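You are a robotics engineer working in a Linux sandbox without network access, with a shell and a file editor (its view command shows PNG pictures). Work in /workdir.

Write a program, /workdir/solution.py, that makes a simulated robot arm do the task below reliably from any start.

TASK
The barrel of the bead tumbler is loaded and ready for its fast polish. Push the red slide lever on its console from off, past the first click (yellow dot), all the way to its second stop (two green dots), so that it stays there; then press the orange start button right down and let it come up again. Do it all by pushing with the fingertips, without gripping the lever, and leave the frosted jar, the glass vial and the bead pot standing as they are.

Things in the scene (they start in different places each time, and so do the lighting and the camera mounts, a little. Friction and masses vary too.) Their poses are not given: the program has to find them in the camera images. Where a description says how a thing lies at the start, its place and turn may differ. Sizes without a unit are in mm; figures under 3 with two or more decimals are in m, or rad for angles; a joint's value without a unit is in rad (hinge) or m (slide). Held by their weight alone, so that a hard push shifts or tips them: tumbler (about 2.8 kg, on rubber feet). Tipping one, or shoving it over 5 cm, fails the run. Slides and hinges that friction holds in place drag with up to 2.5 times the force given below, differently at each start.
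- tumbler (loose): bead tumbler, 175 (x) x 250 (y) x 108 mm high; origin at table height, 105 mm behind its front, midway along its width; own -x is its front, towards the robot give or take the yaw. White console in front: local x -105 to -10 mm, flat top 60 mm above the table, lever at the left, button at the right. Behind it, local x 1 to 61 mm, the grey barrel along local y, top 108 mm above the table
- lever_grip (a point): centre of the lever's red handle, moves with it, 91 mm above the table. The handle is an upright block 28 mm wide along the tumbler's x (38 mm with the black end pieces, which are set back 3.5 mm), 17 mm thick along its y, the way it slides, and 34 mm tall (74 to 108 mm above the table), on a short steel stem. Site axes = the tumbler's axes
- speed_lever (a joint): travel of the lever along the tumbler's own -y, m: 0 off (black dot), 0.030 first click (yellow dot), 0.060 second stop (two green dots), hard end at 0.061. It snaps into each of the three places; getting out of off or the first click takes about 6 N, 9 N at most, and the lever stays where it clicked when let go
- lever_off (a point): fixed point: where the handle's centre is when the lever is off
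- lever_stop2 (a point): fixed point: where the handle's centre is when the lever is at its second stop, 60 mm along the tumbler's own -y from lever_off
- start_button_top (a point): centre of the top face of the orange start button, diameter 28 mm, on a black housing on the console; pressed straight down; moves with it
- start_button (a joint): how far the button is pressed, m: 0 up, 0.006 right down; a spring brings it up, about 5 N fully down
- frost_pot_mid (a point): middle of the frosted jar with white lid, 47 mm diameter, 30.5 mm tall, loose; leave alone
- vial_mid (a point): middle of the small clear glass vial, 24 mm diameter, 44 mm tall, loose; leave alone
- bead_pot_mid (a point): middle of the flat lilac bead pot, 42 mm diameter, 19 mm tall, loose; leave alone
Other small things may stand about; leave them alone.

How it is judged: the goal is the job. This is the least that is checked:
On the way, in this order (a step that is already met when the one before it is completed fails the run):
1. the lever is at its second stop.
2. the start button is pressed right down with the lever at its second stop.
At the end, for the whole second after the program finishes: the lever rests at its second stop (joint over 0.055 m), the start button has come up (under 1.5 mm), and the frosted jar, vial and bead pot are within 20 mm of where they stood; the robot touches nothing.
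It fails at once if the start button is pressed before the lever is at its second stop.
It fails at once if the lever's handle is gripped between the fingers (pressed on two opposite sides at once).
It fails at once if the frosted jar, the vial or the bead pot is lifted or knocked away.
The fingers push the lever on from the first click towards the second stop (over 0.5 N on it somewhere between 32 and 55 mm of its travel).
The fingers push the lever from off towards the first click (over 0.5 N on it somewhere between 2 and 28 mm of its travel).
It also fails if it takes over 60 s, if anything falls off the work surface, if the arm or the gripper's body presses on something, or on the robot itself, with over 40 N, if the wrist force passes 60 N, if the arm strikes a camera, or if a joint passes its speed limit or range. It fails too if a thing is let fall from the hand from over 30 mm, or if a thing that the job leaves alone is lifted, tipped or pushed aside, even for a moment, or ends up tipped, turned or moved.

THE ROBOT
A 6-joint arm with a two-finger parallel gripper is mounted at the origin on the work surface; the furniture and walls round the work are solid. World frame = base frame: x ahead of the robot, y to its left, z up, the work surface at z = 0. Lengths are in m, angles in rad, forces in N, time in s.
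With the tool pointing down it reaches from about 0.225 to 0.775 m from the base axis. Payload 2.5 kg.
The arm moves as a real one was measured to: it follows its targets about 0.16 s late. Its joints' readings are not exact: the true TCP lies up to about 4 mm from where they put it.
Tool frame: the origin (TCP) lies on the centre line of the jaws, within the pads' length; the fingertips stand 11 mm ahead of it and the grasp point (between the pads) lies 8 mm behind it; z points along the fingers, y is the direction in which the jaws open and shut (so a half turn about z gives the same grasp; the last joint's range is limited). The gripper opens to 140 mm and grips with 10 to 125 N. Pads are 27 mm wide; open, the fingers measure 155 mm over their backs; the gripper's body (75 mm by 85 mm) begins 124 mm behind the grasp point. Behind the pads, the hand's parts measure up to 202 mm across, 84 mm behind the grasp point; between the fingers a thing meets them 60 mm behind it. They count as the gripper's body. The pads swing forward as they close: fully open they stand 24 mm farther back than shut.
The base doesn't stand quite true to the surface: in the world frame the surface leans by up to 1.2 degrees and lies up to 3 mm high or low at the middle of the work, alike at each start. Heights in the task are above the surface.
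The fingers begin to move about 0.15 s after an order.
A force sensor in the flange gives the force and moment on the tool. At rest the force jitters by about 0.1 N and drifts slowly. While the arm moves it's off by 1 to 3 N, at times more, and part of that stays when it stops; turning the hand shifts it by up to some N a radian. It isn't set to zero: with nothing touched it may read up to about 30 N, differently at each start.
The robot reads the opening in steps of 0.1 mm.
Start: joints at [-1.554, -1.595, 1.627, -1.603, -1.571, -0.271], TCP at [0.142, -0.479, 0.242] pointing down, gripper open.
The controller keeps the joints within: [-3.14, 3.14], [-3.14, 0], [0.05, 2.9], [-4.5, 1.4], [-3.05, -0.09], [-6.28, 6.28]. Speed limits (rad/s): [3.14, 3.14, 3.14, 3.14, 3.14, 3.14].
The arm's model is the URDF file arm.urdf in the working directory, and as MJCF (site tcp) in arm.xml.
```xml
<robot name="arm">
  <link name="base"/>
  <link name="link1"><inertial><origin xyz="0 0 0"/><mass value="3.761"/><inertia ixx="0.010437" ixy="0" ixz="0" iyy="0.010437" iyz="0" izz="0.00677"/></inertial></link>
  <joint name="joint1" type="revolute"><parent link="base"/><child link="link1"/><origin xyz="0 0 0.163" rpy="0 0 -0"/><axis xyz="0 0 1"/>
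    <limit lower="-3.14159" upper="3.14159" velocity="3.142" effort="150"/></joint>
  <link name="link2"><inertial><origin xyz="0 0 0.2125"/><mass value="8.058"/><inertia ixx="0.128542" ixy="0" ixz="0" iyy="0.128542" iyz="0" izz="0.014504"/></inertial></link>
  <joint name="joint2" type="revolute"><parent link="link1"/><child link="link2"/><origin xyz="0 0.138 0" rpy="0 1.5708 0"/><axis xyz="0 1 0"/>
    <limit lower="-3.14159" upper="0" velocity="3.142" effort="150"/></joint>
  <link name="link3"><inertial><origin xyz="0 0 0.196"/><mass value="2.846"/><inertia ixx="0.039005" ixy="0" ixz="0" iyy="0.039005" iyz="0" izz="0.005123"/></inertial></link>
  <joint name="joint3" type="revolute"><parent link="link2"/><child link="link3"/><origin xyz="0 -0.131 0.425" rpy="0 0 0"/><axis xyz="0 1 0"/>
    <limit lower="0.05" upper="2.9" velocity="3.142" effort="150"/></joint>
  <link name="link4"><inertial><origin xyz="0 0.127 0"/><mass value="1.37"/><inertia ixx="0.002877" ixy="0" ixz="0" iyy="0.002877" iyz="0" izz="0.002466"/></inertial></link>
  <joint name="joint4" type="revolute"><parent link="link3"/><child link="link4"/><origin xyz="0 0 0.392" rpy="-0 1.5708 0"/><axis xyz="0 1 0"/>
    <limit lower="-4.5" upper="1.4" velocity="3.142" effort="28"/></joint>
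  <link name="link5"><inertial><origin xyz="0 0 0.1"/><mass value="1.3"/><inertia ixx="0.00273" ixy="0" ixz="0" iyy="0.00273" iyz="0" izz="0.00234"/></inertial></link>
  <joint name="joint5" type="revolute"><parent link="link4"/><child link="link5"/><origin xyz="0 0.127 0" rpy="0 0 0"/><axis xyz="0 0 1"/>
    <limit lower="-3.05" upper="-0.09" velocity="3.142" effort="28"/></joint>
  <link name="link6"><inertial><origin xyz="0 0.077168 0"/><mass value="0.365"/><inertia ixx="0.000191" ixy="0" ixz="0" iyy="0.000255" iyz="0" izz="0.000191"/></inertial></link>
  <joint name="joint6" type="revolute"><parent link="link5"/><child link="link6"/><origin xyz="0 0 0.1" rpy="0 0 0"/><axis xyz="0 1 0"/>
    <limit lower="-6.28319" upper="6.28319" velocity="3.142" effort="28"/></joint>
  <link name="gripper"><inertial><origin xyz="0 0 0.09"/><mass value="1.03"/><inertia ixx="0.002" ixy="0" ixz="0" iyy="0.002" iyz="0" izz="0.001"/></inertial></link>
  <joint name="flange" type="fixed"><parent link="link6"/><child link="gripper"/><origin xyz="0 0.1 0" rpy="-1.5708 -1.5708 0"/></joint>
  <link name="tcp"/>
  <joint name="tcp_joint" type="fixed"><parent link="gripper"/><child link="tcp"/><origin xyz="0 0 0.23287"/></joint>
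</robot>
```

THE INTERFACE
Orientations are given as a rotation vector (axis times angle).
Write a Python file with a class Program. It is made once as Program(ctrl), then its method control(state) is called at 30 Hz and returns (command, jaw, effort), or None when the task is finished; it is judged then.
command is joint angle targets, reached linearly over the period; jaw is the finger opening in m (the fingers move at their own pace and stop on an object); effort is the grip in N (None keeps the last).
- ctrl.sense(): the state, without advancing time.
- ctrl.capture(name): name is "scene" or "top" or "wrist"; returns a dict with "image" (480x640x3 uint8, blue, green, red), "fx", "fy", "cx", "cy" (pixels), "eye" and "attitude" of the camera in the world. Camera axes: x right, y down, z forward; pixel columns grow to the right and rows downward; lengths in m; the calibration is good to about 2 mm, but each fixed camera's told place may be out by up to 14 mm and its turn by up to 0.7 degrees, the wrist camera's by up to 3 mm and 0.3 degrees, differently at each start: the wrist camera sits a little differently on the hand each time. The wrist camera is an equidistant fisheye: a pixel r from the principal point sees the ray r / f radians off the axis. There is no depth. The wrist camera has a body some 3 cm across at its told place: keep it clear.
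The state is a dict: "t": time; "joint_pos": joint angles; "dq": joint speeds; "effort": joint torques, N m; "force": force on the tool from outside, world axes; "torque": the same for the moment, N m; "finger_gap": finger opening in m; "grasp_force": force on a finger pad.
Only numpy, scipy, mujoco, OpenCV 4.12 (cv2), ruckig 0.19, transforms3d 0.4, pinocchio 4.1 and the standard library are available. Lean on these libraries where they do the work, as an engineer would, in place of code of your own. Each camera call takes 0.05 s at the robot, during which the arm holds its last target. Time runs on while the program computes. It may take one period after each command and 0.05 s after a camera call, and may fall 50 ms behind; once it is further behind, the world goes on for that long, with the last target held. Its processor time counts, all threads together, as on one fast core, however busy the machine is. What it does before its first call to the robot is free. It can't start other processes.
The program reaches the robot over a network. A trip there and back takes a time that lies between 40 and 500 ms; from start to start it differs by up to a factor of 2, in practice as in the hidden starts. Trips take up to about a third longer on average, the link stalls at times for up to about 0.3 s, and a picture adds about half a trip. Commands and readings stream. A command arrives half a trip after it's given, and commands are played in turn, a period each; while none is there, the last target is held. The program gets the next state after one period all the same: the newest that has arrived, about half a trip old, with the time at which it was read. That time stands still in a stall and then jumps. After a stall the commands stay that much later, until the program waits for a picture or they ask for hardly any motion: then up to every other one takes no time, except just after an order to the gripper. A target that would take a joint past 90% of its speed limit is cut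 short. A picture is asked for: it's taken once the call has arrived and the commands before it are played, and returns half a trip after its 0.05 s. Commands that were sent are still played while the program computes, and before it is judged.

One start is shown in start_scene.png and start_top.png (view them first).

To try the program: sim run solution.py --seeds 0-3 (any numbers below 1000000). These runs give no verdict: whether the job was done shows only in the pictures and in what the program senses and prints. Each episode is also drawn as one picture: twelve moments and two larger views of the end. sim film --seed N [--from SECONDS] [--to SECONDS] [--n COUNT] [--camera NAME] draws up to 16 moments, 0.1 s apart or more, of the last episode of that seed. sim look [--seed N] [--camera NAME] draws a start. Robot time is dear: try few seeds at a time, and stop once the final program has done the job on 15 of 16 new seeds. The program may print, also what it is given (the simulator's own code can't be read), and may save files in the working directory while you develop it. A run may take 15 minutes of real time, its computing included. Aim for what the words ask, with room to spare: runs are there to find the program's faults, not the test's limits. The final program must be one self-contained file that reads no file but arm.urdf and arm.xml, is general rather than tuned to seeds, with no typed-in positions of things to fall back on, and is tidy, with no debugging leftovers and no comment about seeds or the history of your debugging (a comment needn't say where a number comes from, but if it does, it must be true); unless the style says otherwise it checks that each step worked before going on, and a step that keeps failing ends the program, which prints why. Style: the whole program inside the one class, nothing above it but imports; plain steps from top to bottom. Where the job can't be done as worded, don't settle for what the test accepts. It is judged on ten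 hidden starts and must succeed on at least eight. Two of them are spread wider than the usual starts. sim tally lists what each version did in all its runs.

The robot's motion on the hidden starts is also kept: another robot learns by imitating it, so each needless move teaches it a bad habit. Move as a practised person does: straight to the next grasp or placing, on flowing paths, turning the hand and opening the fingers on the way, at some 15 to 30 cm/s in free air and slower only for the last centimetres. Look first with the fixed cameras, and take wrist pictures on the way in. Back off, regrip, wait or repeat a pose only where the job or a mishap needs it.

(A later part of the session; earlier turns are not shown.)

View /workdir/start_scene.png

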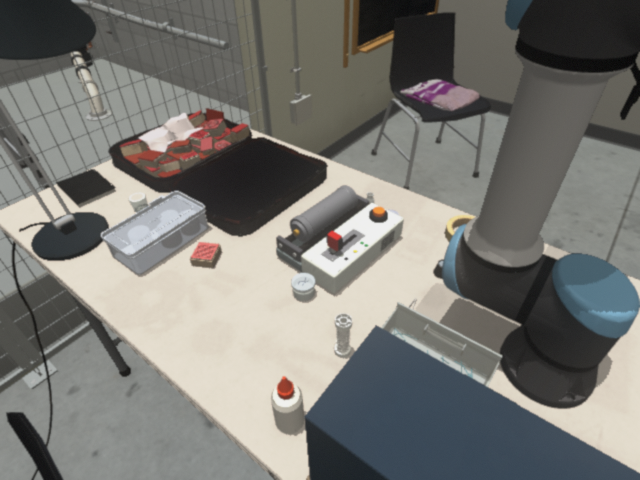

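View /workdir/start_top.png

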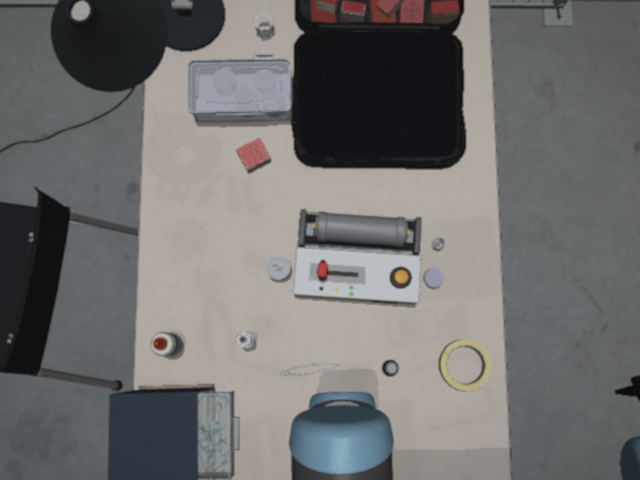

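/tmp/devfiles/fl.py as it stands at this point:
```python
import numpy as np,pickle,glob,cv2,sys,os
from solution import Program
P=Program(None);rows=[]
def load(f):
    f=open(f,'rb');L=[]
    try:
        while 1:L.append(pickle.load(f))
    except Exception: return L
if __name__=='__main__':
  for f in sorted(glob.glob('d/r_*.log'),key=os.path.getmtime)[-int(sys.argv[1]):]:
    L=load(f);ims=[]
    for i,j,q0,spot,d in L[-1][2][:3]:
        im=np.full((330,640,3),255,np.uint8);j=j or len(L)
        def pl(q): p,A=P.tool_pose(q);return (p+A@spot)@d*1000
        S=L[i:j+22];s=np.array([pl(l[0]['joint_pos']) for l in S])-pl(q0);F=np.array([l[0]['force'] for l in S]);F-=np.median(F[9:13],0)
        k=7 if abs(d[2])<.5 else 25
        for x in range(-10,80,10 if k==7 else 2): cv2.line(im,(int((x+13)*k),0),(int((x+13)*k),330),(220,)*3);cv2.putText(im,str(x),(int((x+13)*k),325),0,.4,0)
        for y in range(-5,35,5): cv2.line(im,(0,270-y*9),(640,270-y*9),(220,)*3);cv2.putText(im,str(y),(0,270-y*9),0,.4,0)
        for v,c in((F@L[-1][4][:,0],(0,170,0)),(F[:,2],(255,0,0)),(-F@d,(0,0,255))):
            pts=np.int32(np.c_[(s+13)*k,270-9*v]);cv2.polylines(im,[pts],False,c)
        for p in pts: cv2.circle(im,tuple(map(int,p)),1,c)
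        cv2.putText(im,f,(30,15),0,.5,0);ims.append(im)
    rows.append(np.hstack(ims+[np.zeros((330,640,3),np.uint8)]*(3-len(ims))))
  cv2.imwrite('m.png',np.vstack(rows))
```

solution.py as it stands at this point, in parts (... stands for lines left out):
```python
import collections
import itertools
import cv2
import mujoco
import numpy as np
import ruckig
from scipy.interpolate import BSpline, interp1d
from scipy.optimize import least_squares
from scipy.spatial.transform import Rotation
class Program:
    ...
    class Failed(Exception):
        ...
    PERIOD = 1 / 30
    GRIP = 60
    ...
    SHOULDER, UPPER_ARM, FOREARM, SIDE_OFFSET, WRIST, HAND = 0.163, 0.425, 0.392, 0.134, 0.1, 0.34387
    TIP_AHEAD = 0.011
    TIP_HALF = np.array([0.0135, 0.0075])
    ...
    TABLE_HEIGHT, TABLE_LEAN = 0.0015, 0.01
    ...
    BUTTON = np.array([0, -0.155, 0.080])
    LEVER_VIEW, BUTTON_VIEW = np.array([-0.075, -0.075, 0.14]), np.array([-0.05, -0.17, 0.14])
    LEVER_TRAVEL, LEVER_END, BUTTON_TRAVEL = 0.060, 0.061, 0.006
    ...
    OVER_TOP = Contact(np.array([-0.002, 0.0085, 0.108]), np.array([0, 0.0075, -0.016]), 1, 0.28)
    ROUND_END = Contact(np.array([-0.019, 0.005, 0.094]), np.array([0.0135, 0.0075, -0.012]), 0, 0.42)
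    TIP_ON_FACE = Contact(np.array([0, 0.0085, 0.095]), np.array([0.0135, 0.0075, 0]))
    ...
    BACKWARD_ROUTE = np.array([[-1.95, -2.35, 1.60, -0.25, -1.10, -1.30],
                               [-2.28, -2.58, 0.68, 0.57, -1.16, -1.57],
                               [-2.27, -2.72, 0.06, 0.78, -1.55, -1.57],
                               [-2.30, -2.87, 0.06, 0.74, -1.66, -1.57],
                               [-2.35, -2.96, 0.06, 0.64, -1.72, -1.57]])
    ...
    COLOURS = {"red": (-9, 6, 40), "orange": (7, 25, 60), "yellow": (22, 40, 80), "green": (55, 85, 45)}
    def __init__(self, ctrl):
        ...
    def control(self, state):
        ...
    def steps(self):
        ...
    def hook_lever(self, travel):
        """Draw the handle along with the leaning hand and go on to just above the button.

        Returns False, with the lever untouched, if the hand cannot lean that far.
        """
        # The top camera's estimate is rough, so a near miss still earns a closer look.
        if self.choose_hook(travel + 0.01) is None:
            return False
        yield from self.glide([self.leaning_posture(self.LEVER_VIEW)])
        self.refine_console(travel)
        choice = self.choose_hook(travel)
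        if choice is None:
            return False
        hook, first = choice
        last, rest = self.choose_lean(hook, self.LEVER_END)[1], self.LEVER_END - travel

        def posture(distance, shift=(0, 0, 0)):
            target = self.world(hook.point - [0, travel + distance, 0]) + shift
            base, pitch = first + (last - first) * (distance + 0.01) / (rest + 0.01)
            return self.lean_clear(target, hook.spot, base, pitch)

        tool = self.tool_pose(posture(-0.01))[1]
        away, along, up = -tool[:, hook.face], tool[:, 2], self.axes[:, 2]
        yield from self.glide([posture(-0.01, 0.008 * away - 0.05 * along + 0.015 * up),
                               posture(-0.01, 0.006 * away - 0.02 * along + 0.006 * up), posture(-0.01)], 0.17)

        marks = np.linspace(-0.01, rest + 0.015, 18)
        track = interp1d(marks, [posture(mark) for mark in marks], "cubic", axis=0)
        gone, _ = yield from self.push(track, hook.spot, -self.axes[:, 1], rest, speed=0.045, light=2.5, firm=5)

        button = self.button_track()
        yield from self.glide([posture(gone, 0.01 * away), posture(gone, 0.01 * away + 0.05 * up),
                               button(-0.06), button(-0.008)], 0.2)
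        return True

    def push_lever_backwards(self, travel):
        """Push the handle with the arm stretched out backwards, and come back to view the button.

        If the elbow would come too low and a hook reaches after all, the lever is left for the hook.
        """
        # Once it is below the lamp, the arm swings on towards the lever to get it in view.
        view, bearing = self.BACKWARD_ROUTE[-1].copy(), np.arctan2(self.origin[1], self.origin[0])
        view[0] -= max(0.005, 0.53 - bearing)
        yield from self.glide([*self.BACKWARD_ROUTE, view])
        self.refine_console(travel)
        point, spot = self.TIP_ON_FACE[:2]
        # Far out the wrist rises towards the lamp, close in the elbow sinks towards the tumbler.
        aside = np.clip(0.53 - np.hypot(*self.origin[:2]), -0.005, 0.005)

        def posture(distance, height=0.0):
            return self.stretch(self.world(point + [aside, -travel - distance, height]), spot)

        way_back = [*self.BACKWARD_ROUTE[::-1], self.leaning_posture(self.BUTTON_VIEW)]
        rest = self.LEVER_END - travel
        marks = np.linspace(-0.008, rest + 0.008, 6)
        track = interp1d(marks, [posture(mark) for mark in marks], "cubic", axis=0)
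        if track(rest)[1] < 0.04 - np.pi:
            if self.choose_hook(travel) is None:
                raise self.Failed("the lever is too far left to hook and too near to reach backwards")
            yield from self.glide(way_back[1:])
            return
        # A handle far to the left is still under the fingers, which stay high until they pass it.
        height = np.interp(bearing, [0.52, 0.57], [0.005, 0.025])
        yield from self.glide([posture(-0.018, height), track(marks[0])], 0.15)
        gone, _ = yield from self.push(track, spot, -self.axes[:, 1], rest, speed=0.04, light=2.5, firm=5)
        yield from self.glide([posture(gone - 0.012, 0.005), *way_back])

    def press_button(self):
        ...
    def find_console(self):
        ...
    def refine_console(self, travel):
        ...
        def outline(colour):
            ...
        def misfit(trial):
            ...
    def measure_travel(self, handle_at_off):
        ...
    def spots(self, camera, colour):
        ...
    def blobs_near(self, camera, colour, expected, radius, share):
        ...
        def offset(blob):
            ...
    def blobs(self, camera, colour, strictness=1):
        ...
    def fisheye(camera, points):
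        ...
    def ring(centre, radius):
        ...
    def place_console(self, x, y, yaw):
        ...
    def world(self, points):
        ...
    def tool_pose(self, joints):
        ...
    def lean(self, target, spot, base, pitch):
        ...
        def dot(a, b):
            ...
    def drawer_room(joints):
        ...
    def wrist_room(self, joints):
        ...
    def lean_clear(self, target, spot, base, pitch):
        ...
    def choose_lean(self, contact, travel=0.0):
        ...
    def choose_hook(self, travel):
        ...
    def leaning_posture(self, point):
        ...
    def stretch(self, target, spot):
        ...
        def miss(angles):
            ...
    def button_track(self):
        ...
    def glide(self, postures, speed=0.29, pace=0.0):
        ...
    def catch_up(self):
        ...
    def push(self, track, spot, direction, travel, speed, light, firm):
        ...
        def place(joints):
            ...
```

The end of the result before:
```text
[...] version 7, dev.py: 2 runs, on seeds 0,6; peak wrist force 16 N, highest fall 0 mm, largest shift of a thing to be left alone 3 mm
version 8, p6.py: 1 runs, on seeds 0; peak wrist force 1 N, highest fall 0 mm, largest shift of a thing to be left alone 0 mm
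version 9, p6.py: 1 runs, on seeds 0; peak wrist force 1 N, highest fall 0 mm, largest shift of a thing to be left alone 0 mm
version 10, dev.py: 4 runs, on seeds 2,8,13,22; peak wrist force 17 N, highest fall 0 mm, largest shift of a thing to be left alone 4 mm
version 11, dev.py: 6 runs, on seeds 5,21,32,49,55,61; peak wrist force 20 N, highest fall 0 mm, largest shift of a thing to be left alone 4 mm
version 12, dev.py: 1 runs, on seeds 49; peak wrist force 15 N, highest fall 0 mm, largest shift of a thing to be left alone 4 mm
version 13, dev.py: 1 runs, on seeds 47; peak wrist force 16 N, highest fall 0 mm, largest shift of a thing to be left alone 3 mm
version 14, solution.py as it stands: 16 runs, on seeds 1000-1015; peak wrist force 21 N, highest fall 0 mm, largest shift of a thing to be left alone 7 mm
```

```bash
cd /workdir; A=$(sim look --seed 49 --camera scene | awk '{print $2}'); B=$(sim look --seed 47 --camera scene | awk '{print $2}'); python3 - $A $B <<'E'
import pickle,cv2,numpy as np,sys
rows=[]
def df(a,b):
    a=cv2.GaussianBlur(np.float32(a),(0,0),.7);b=cv2.GaussianBlur(np.float32(b),(0,0),.7);b*=np.median((a+1)/(b+1),axis=(0,1));return np.uint8(np.clip(128+4*(b-a),0,255))
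for k,f in zip(('448_212','444_272'),sys.argv[1:]):
    p=pickle.load(open('/tmp/devfiles/d/r_%s.pics'%k,'rb'));a,b=p[0][1]['image'],p[-2][1]['image']
    rows.append(np.hstack([cv2.resize(df(a,b)[130:430,140:520],None,fx=2.5,fy=2.5),cv2.resize(df(cv2.imread(f),p[-1][1]['image'])[150:450,130:510],None,fx=2.5,fy=2.5)]))
cv2.imwrite('/tmp/m.png',np.vstack(rows))
E
sim film --seed 1006 --from 5 --to 17.3 --n 16 --camera scene
```

View /tmp/m.png

```text
picture: /workdir/pics/part_2_1006.png
```

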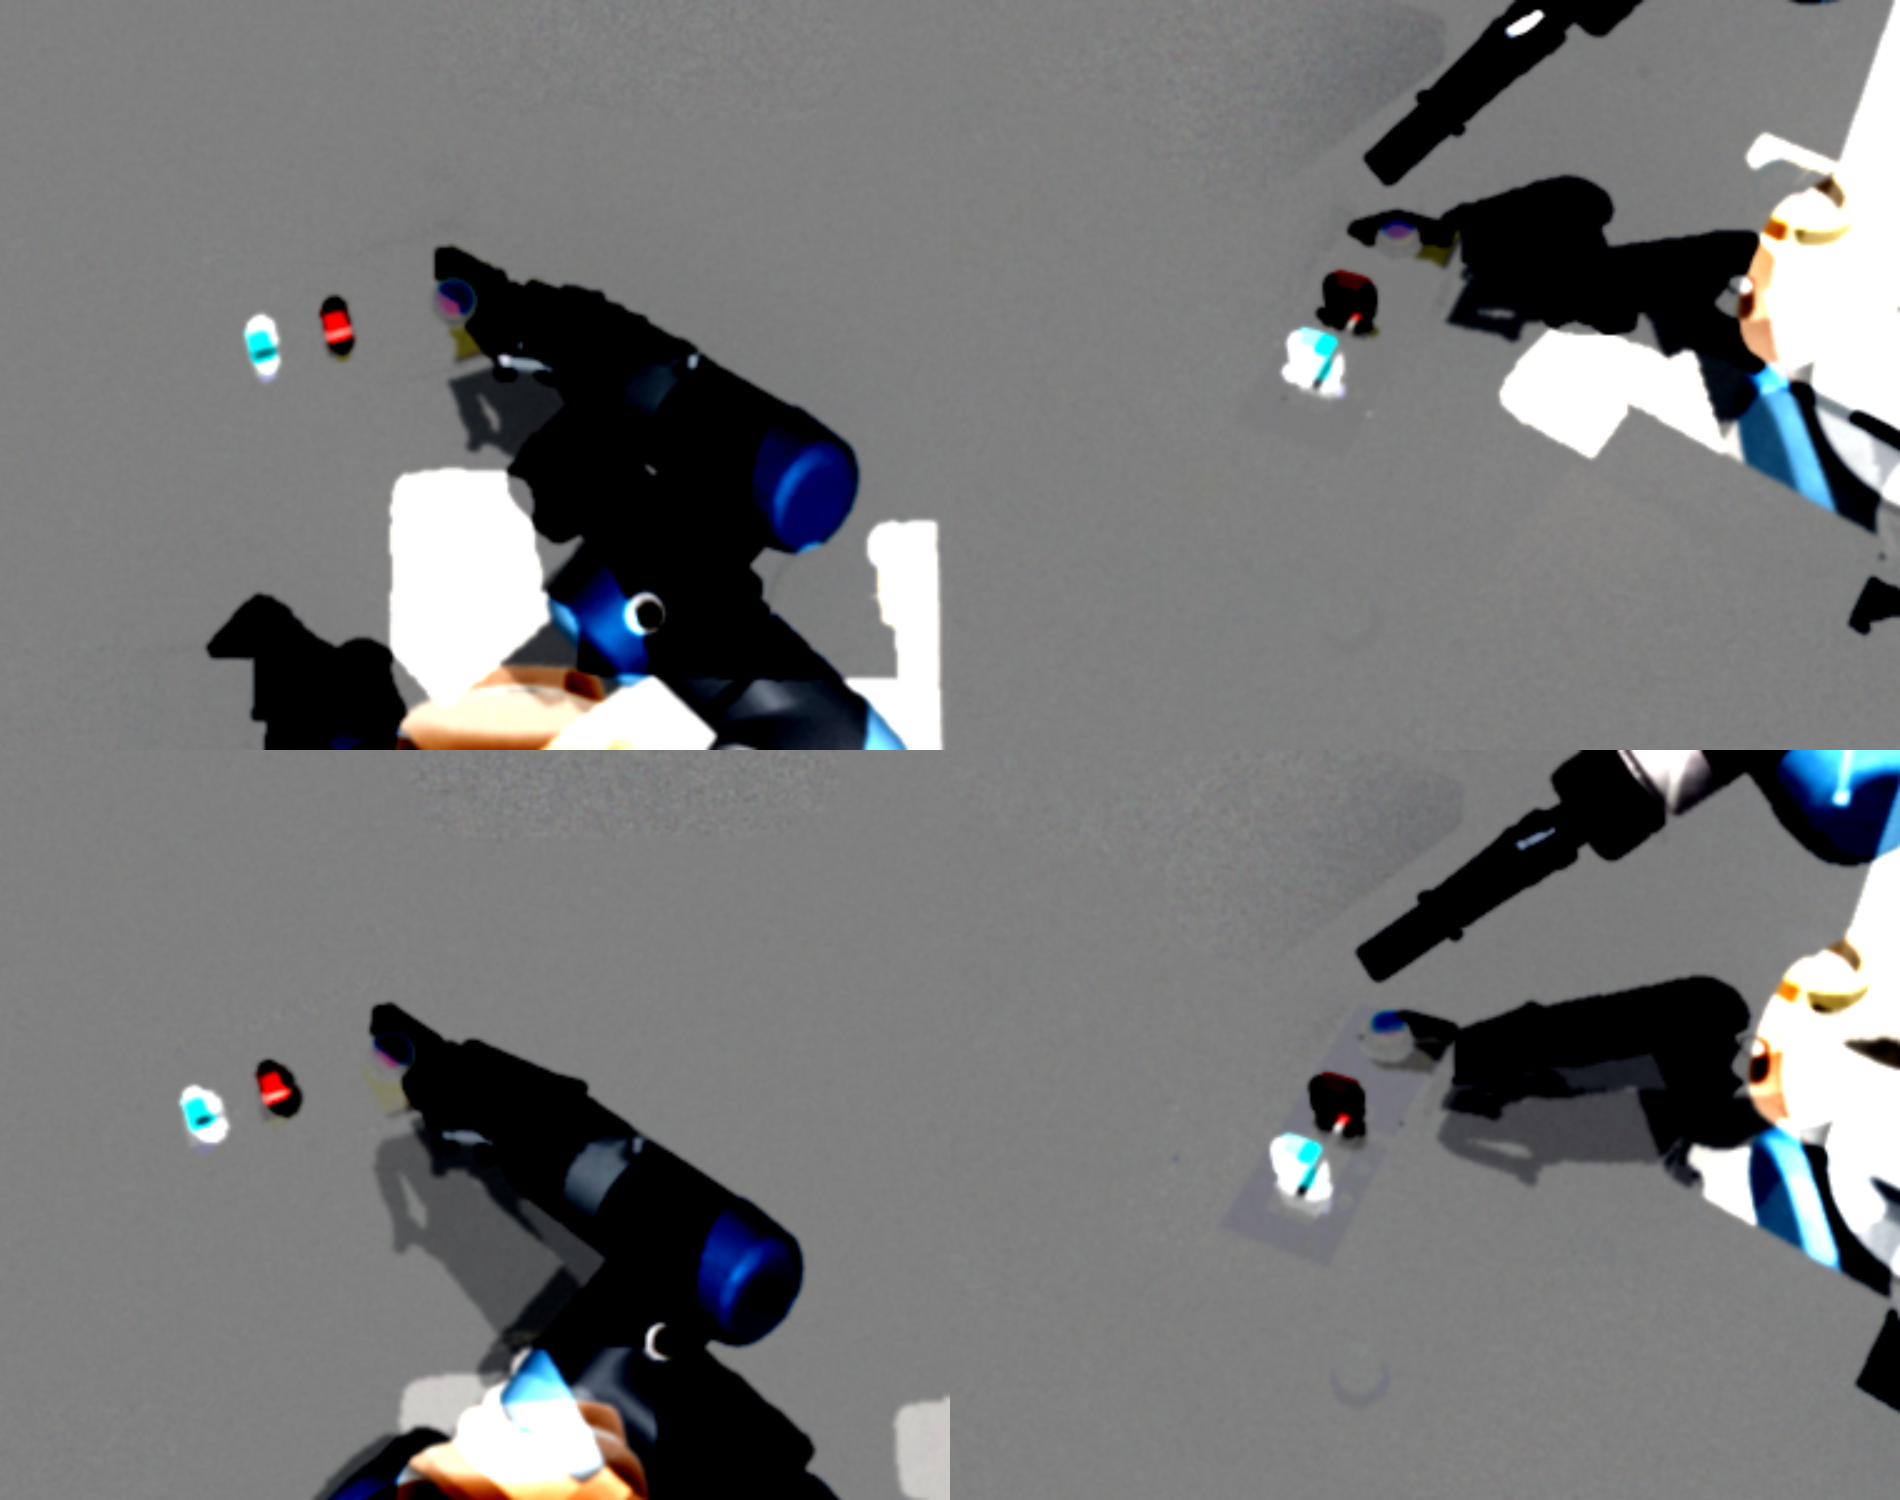

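```bash
cd /workdir; mkdir -p /tmp/F; for s in $(seq 1000 1015) 47 49; do for c in top scene; do f=$(sim film --seed $s --from 0 --n 2 --camera $c | awk '{print $2}'); mv $f /tmp/F/$c$s.png; done; done; python3 - <<'E'
import cv2,numpy as np
I=[]
for s in [*range(1000,1016),47,49]:
  o=[]
  for c in('top','scene'):
    im=cv2.imread(f'/tmp/F/{c}{s}.png');w=im.shape[1]//2;a,b=np.float32(im[:,:w]),np.float32(im[:,w:])
    o.append(np.uint8(np.clip(128+90*np.log((b+8)/(a+8)),0,255))[150:390,140:510])
  o=np.vstack(o).copy();cv2.putText(o,str(s),(5,15),0,.5,(0,0,255));I.append(o)
I+=[I[0]*0]*2
cv2.imwrite('/tmp/m.png',np.vstack([np.hstack(I[r:r+5]) for r in range(0,20,5)]))
E
```

View /tmp/m.png

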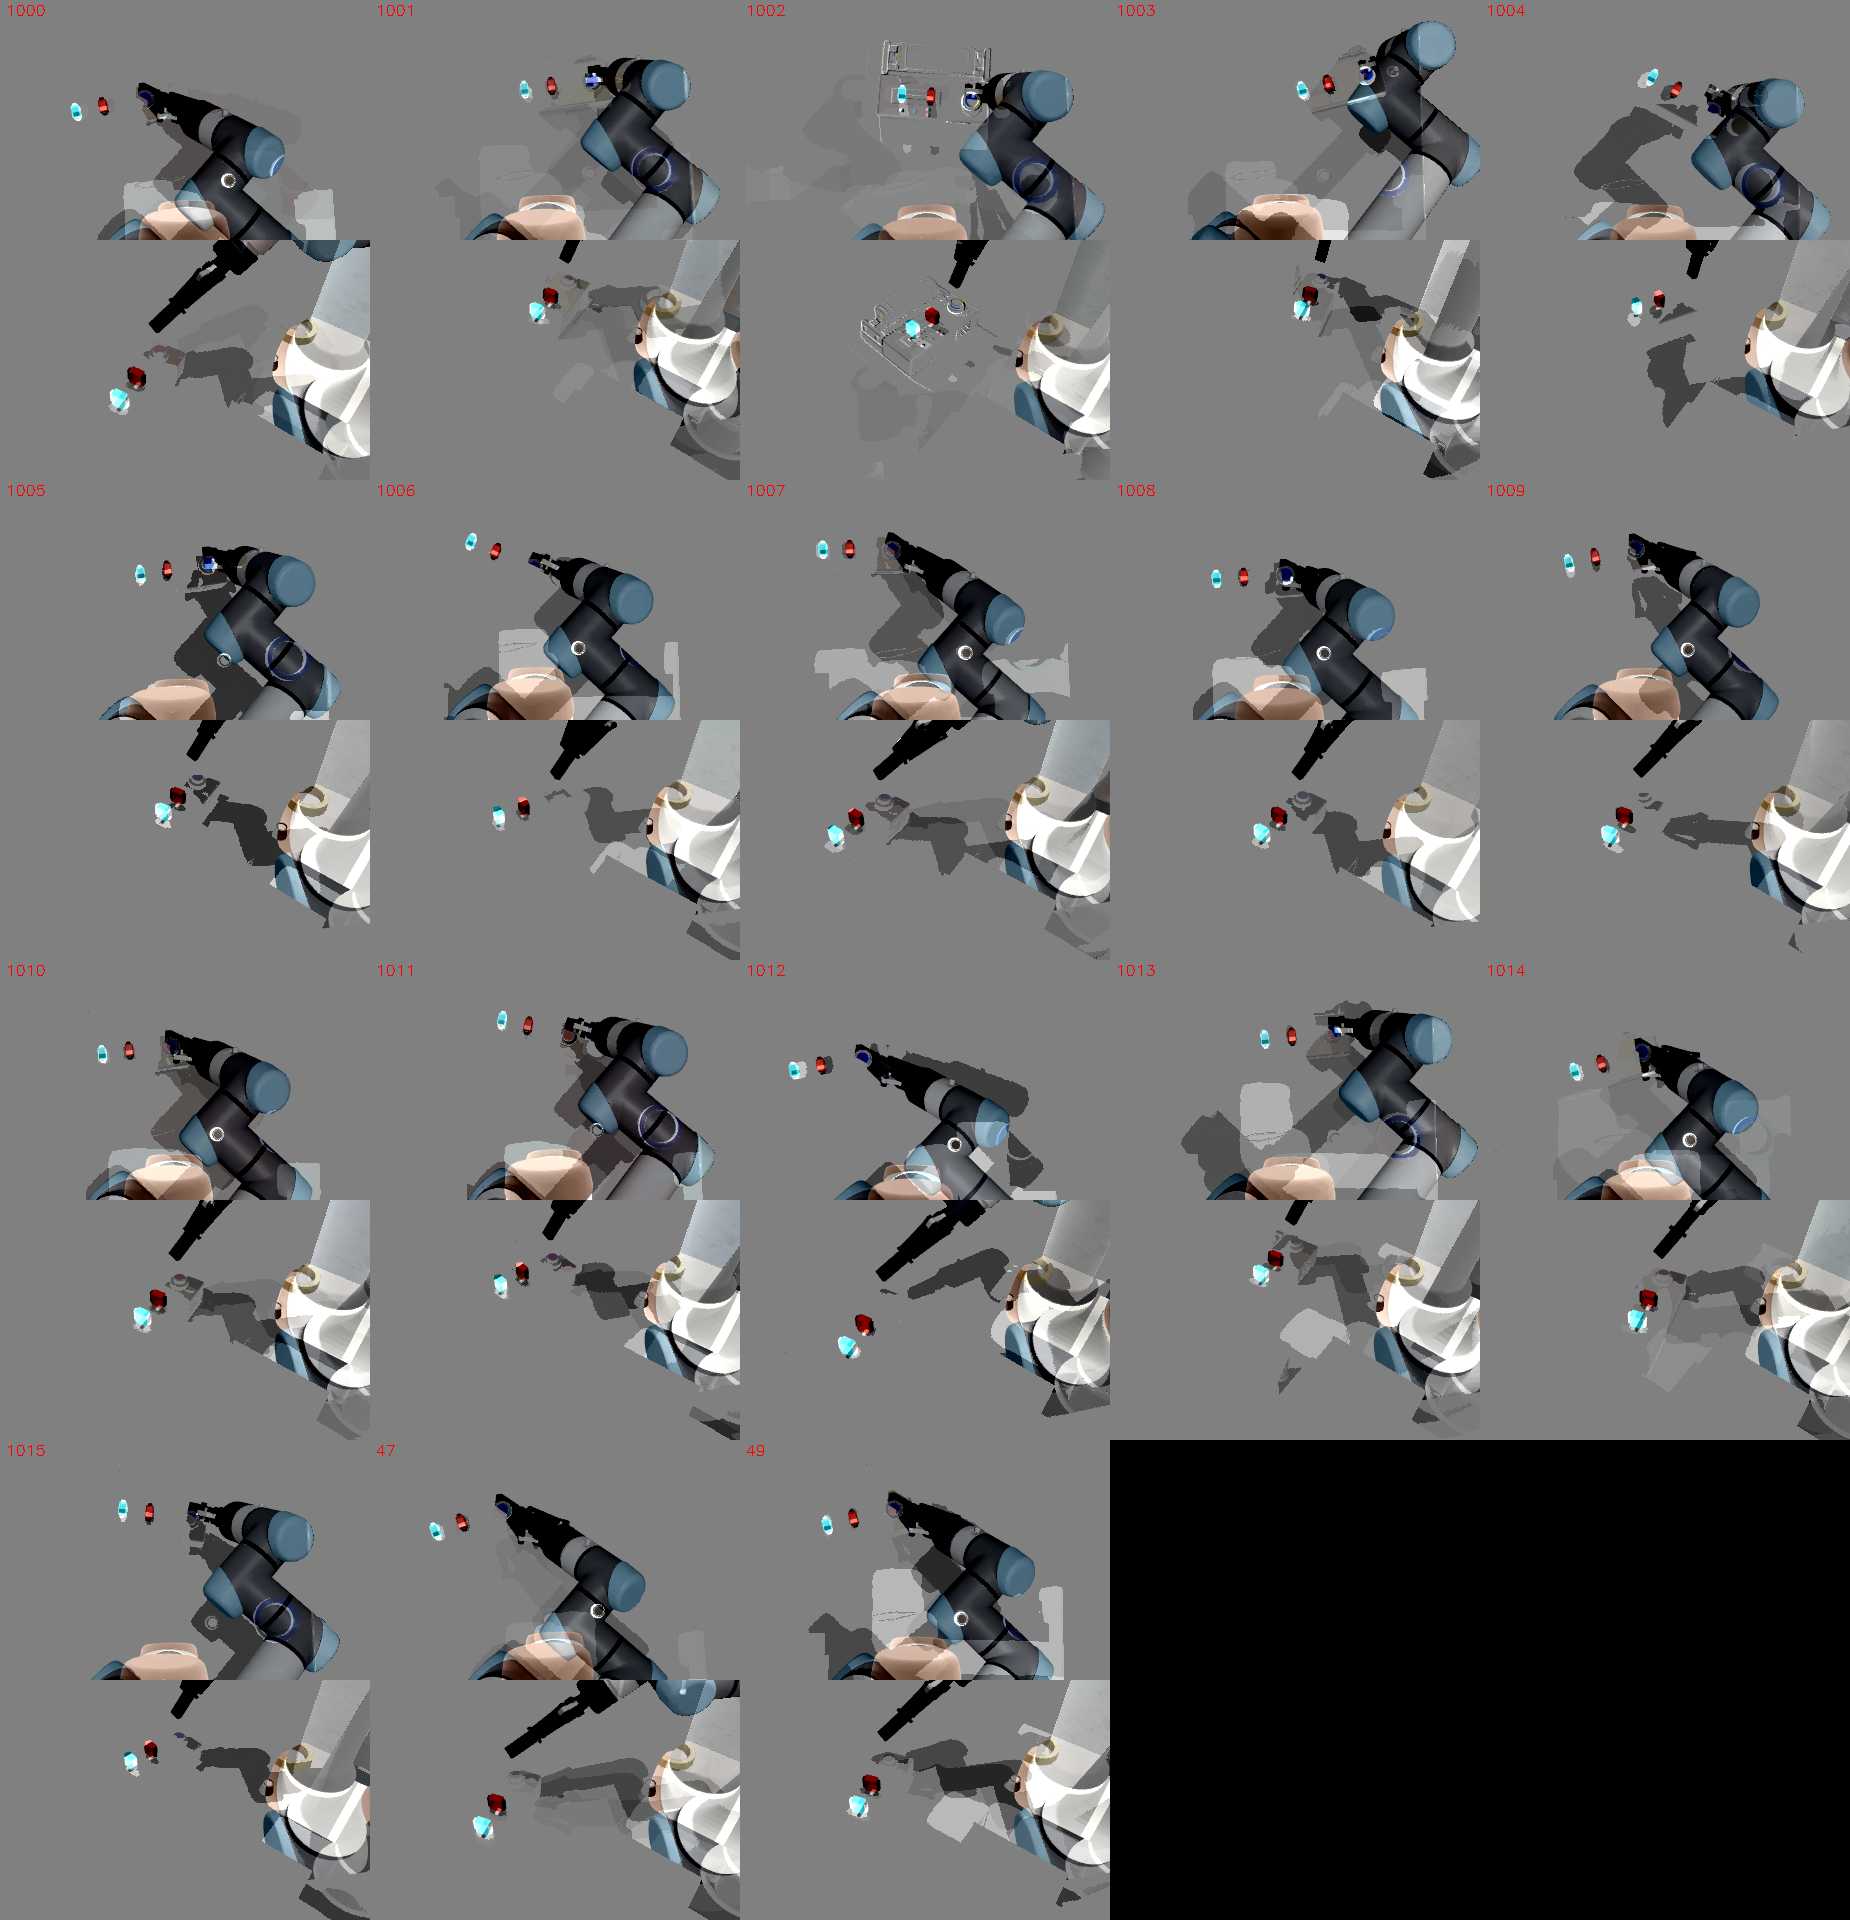

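```bash
cd /workdir; cat solution.py /tmp/devfiles/devtail.py > dev.py; mkdir -p d; cp /tmp/devfiles/fl.py .; sim run dev.py --seeds 1002; python3 fl.py 1; for t in 4.5 5.5 6.5 7.5 8.5 12.5; do f=$(sim film --seed 1002 --from $t --to $(python3 -c "print($t+(.5 if $t<12 else 2))") --n 2 --camera top | awk '{print $2}'); mv $f /tmp/F/x$t.png; done; python3 - <<'E'
import cv2,numpy as np
a=cv2.imread('/tmp/F/top1002.png',0);w=a.shape[1]//2;ro=np.s_[183:222,268:345];A=np.float32(a[:,:w][ro])
for t in(4.5,5.5,6.5,7.5,8.5,12.5):
  im=cv2.imread(f'/tmp/F/x{t}.png',0)
  for k in(0,1): print(t,k,cv2.findTransformECC(A,np.float32(im[:,k*w:][ro]),np.eye(2,3,dtype='f'),cv2.MOTION_TRANSLATION)[1][:,2].round(2)*2.07)
E
```

View /workdir/m.png

```text
seed 1002: ran (16.54 s)
  peaks (forces smoothed over 0.04 s; joint_speed as a share of its limit): {'wrist_N': 16.58, 'joint_speed': 0.21}
  printed:
    key 453_37
    origin [0.4442 0.0531 0.002 ] yaw -0.101
    push (np.float64(0.0681518213178712), True) t 4.425 9.4167
    travel 0.0655
    push (np.float64(0.007648144497777785), True) t 10.8417 13.3167
    Done: the lever is at its second stop and start has been pressed.
seed 1002 drawn, picture: /workdir/pics/film_42_1002.png
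1 run
4.5 0 [-0.  0.]
4.5 1 [-0.  0.]
5.5 0 [1.0143     0.49679998]
5.5 1 [1.035  0.4761]
6.5 0 [2.3391 1.1385]
6.5 1 [2.3391 1.1385]
7.5 0 [2.3391 1.1385]
7.5 1 [2.3391 1.1385]
8.5 0 [2.3597999 1.1592   ]
8.5 1 [2.4011998 1.1592   ]
12.5 0 [2.3391 1.1592]
12.5 1 [2.3597999 1.1592   ]
```

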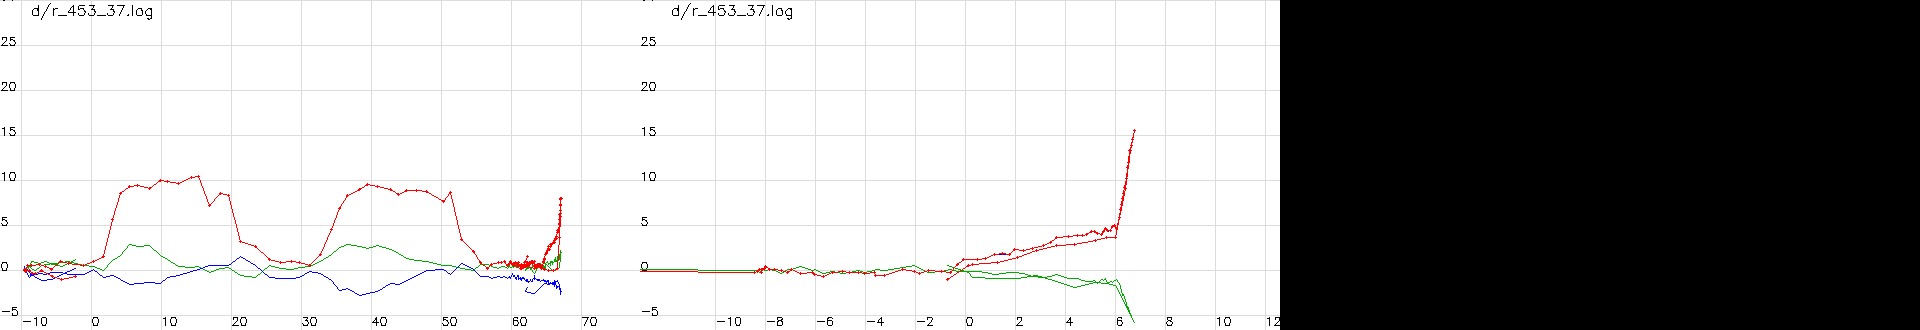

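```bash
cd /workdir; cp solution.py /tmp/devfiles/v14.py; python3 - <<'E'
s=open('solution.py').read()
def rep(a,b):
    global s
    assert a in s,a;s=s.replace(a,b)
rep('''        marks = np.linspace(-0.01, rest + 0.015, 18)
        track = interp1d(marks, [posture(mark) for mark in marks], "cubic", axis=0)
''','''        # Steep fingers feed forward a little as they push, which holds the tumbler down on its feet.
        feed = np.interp(away @ self.axes[:, 1], [0.5, 0.85], [0, 0.04]) * along
        marks = np.linspace(-0.01, rest + 0.015, 18)
        track = interp1d(marks, [posture(mark, (mark + 0.01) * feed) for mark in marks], "cubic", axis=0)
''')
rep("speed=0.045","speed=0.03");rep("speed=0.04,","speed=0.03,")
open('solution.py','w').write(s)
E
cat solution.py /tmp/devfiles/devtail.py > dev.py; sim run dev.py --seeds 1002,22,6; python3 fl.py 3; sim tally | tail -2
```

View /workdir/m.png

```text
seed 1002: ran (16.1 s)
  peaks (forces smoothed over 0.04 s; joint_speed as a share of its limit): {'wrist_N': 16.71, 'joint_speed': 0.21}
  printed:
    key 453_37
    origin [0.4442 0.0531 0.002 ] yaw -0.101
    push (np.float64(0.0653395920139379), True) t 4.425 8.9667
    travel 0.0618
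    push (np.float64(0.007648144497777785), True) t 10.4083 12.9083
    Done: the lever is at its second stop and start has been pressed.
seed 22: ran (15.6 s)
  peaks (forces smoothed over 0.04 s; joint_speed as a share of its limit): {'wrist_N': 16.78, 'joint_speed': 0.18}
  printed:
    key 466_-29
    origin [ 0.4686 -0.022   0.0013] yaw -0.397
    push (np.float64(0.06387776950101336), True) t 4.325 8.8167
    travel 0.0611
    push (np.float64(0.0068578709503366265), True) t 10.2917 12.5333
    Done: the lever is at its second stop and start has been pressed.
seed 6: ran (16.48 s)
  peaks (forces smoothed over 0.04 s; joint_speed as a share of its limit): {'wrist_N': 15.89, 'joint_speed': 0.24}
  printed:
    key 459_135
    origin [0.4579 0.141  0.0029] yaw 0.068
    push (np.float64(0.06333959201393778), True) t 4.95 8.6833
    travel 0.0613
    push (np.float64(0.008867852302222225), True) t 10.1417 13.2
    Done: the lever is at its second stop and start has been pressed.
seed 6 drawn, picture: /workdir/pics/film_45_6.png
seed 22 drawn, picture: /workdir/pics/film_45_22.png
seed 1002 drawn, picture: /workdir/pics/film_45_1002.png
3 run
version 16, dev.py: 3 runs, on seeds 6,22,1002; peak wrist force 17 N, highest fall 0 mm, largest shift of a thing to be left alone 4 mm
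The program as it stands hasn't run.
```

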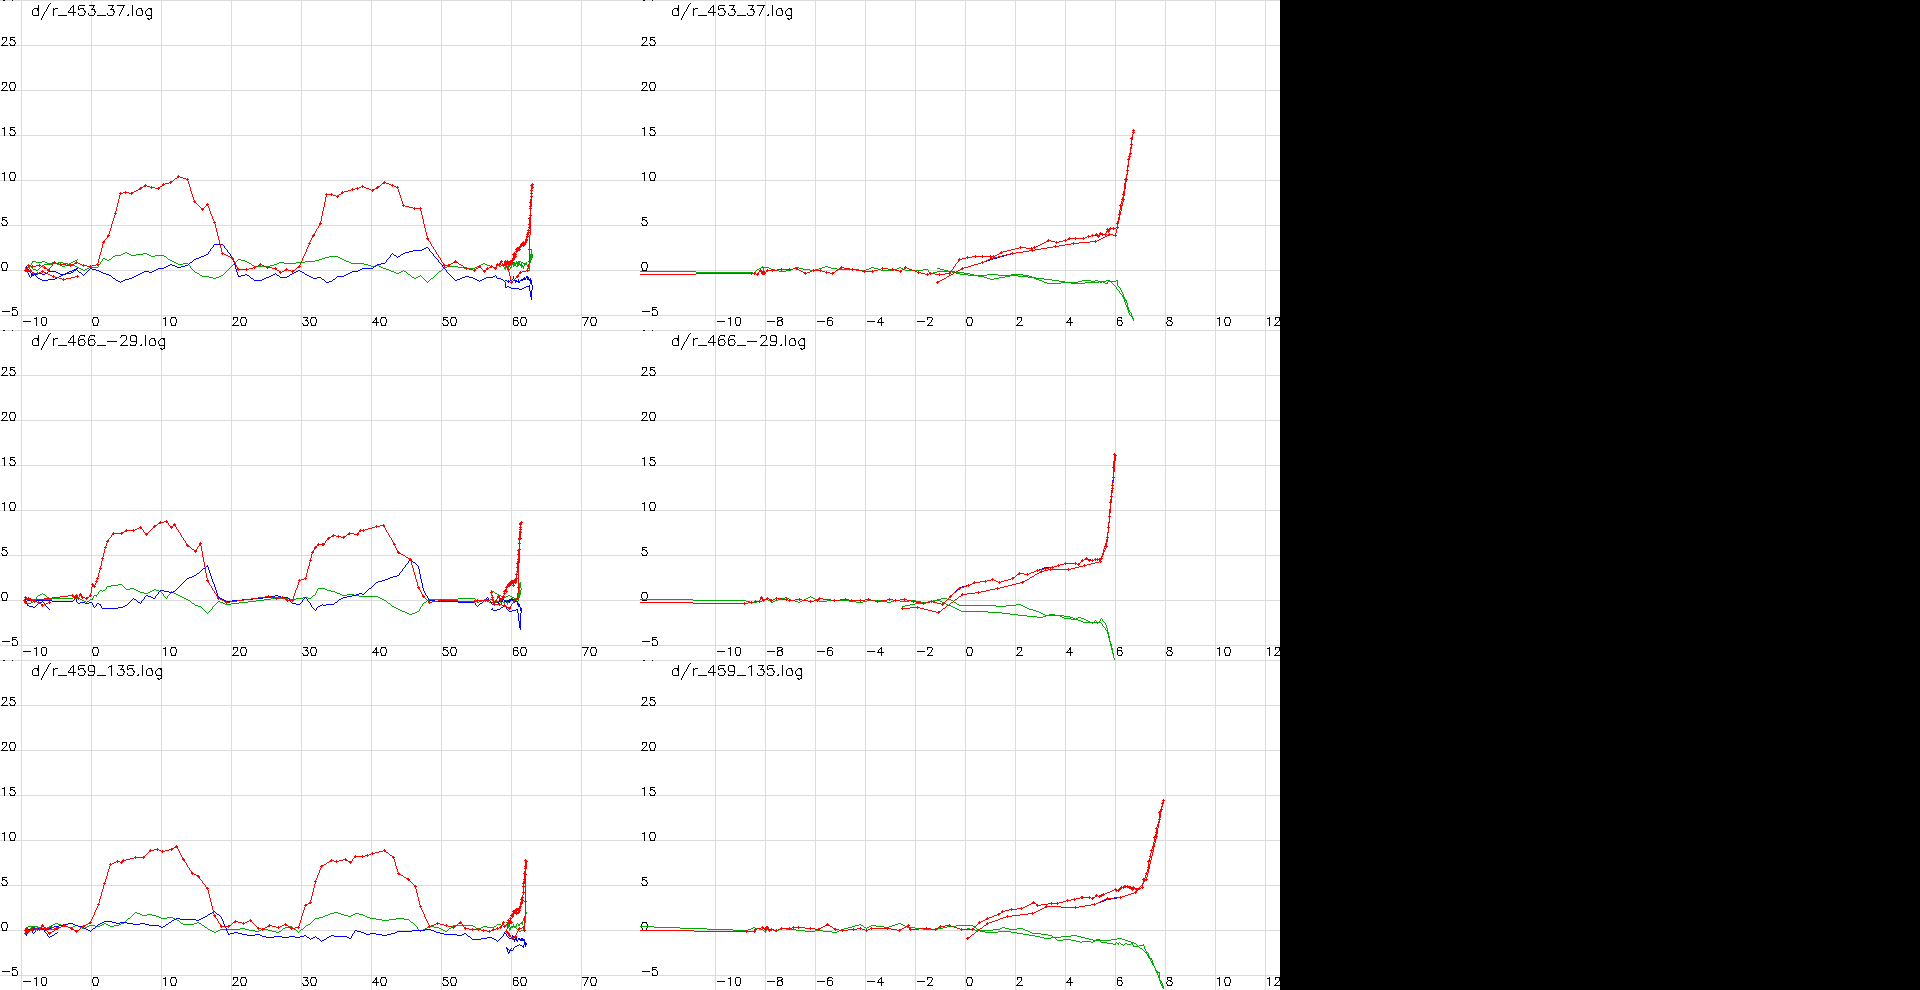

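```bash
cd /workdir; sed -i 's/\[0.5, 0.85\], \[0, 0.04\]/[0.5, 0.85], [0, 0.055]/' solution.py; sim run solution.py --seeds 2000-2007 | grep -v "printed\|drawn"; sim tally | tail -1
```

```text
seed 2000: ran (16.15 s)
  peaks (forces smoothed over 0.04 s; joint_speed as a share of its limit): {'wrist_N': 15.99, 'joint_speed': 0.21}
    Done: the lever is at its second stop and start has been pressed.
seed 2001: ran (16.57 s)
  peaks (forces smoothed over 0.04 s; joint_speed as a share of its limit): {'wrist_N': 16.11, 'joint_speed': 0.19}
    Done: the lever is at its second stop and start has been pressed.
seed 2002: ran (21.08 s)
  peaks (forces smoothed over 0.04 s; joint_speed as a share of its limit): {'wrist_N': 14.93, 'joint_speed': 0.4}
    Done: the lever is at its second stop and start has been pressed.
seed 2003: ran (16.92 s)
  peaks (forces smoothed over 0.04 s; joint_speed as a share of its limit): {'wrist_N': 13.61, 'joint_speed': 0.24}
    Done: the lever is at its second stop and start has been pressed.
seed 2004: ran (17.17 s)
  peaks (forces smoothed over 0.04 s; joint_speed as a share of its limit): {'wrist_N': 16.09, 'joint_speed': 0.24}
    Done: the lever is at its second stop and start has been pressed.
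seed 2005: ran (15.41 s)
  peaks (forces smoothed over 0.04 s; joint_speed as a share of its limit): {'wrist_N': 14.81, 'joint_speed': 0.22}
    Done: the lever is at its second stop and start has been pressed.
seed 2006: ran (22.8 s)
  peaks (forces smoothed over 0.04 s; joint_speed as a share of its limit): {'wrist_N': 15.07, 'joint_speed': 0.4}
    Done: the lever is at its second stop and start has been pressed.
seed 2007: ran (14.36 s)
  peaks (forces smoothed over 0.04 s; joint_speed as a share of its limit): {'wrist_N': 14.19, 'joint_speed': 0.19}
    Done: the lever is at its second stop and start has been pressed.
8 run
version 17, solution.py as it stands: 8 runs, on seeds 2000-2007; peak wrist force 16 N, highest fall 0 mm, largest shift of a thing to be left alone 4 mm
```

```bash
cd /workdir; sim run solution.py --seeds 2008-2015 | grep -v "printed\|drawn"; sim tally | tail -1
for s in $(seq 2000 2015); do for c in top scene; do f=$(sim film --seed $s --from 0 --n 2 --camera $c | awk '{print $2}'); mv $f /tmp/F/$c$s.png; done; done; python3 - <<'E'
import cv2,numpy as np
I=[]
for s in range(2000,2016):
  o=[]
  for c in('top','scene'):
    im=cv2.imread(f'/tmp/F/{c}{s}.png');w=im.shape[1]//2;a,b=np.float32(im[:,:w]),np.float32(im[:,w:])
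    o.append(np.uint8(np.clip(128+90*np.log((b+8)/(a+8)),0,255))[150:390,140:510])
  o=np.vstack(o).copy();cv2.putText(o,str(s),(5,15),0,.5,(0,0,255));I.append(o)
cv2.imwrite('/tmp/m.png',np.vstack([np.hstack(I[r:r+4]) for r in range(0,16,4)]))
E
rm -rf dev.py fl.py d m.png __pycache__; ls
```

View /tmp/m.png

```text
seed 2008: ran (21.67 s)
  peaks (forces smoothed over 0.04 s; joint_speed as a share of its limit): {'wrist_N': 16.67, 'joint_speed': 0.4}
    Done: the lever is at its second stop and start has been pressed.
seed 2009: ran (18.39 s)
  peaks (forces smoothed over 0.04 s; joint_speed as a share of its limit): {'wrist_N': 18.58, 'joint_speed': 0.29}
    Done: the lever is at its second stop and start has been pressed.
seed 2010: ran (16.93 s)
  peaks (forces smoothed over 0.04 s; joint_speed as a share of its limit): {'wrist_N': 15.24, 'joint_speed': 0.24}
    Done: the lever is at its second stop and start has been pressed.
seed 2011: ran (15.67 s)
  peaks (forces smoothed over 0.04 s; joint_speed as a share of its limit): {'wrist_N': 15.43, 'joint_speed': 0.2}
    Done: the lever is at its second stop and start has been pressed.
seed 2012: ran (16.63 s)
  peaks (forces smoothed over 0.04 s; joint_speed as a share of its limit): {'wrist_N': 15.82, 'joint_speed': 0.2}
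    Done: the lever is at its second stop and start has been pressed.
seed 2013: ran (15.42 s)
  peaks (forces smoothed over 0.04 s; joint_speed as a share of its limit): {'wrist_N': 14.71, 'joint_speed': 0.19}
    Done: the lever is at its second stop and start has been pressed.
seed 2014: ran (16.11 s)
  peaks (forces smoothed over 0.04 s; joint_speed as a share of its limit): {'wrist_N': 15.18, 'joint_speed': 0.23}
    Done: the lever is at its second stop and start has been pressed.
seed 2015: ran (16.67 s)
  peaks (forces smoothed over 0.04 s; joint_speed as a share of its limit): {'wrist_N': 15.11, 'joint_speed': 0.2}
    Done: the lever is at its second stop and start has been pressed.
8 run
version 17, solution.py as it stands: 16 runs, on seeds 2000-2015; peak wrist force 19 N, highest fall 0 mm, largest shift of a thing to be left alone 4 mm
arm.urdf
arm.xml
pics
solution.py
start_scene.png
start_top.png
```

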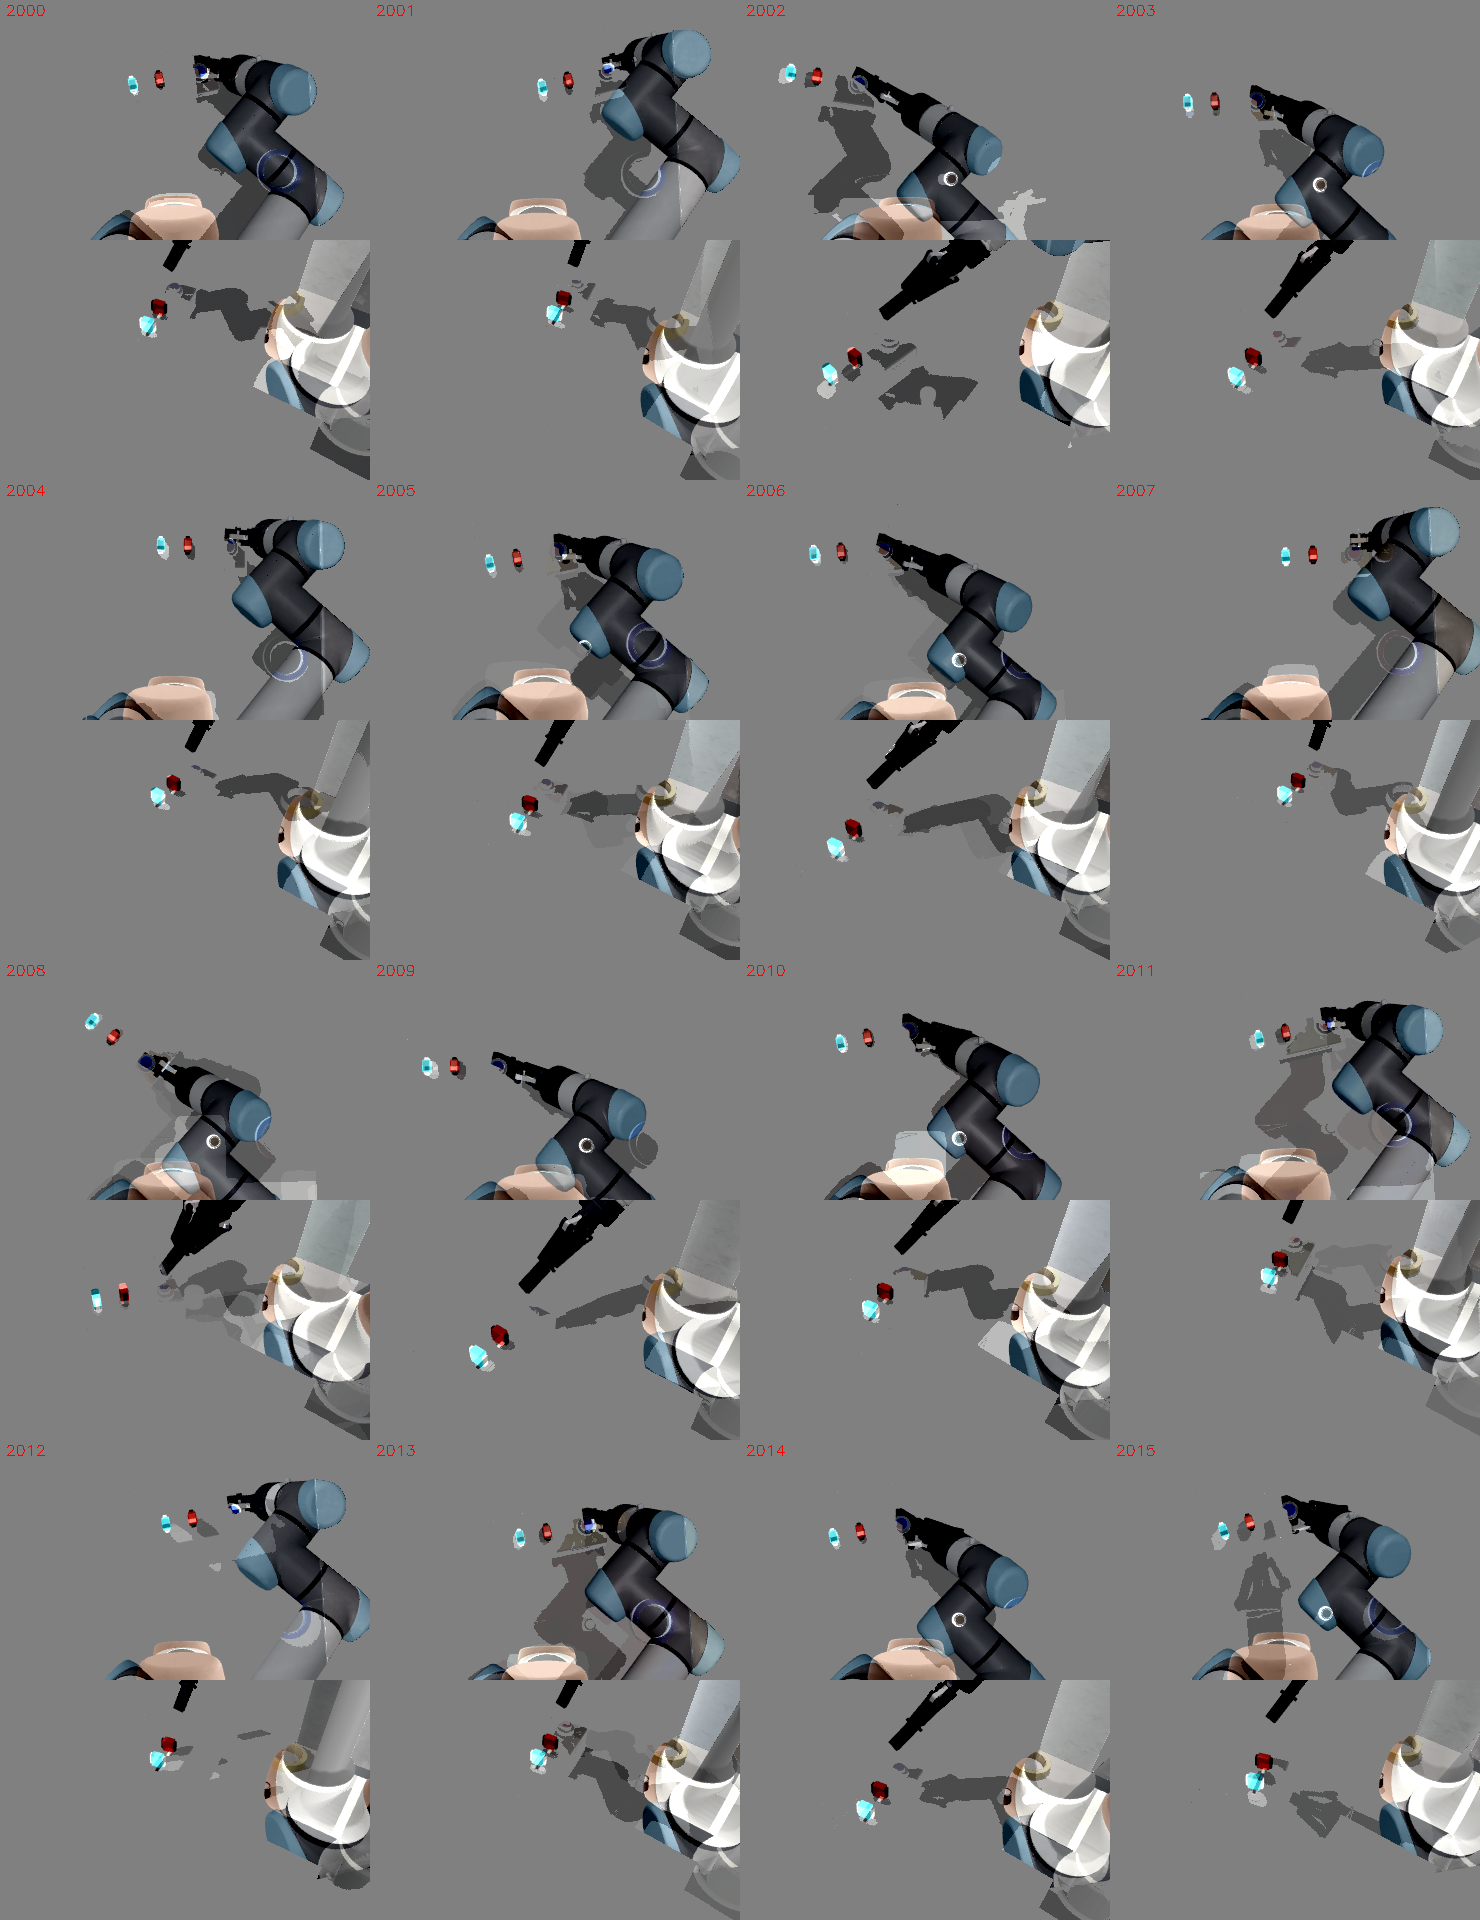

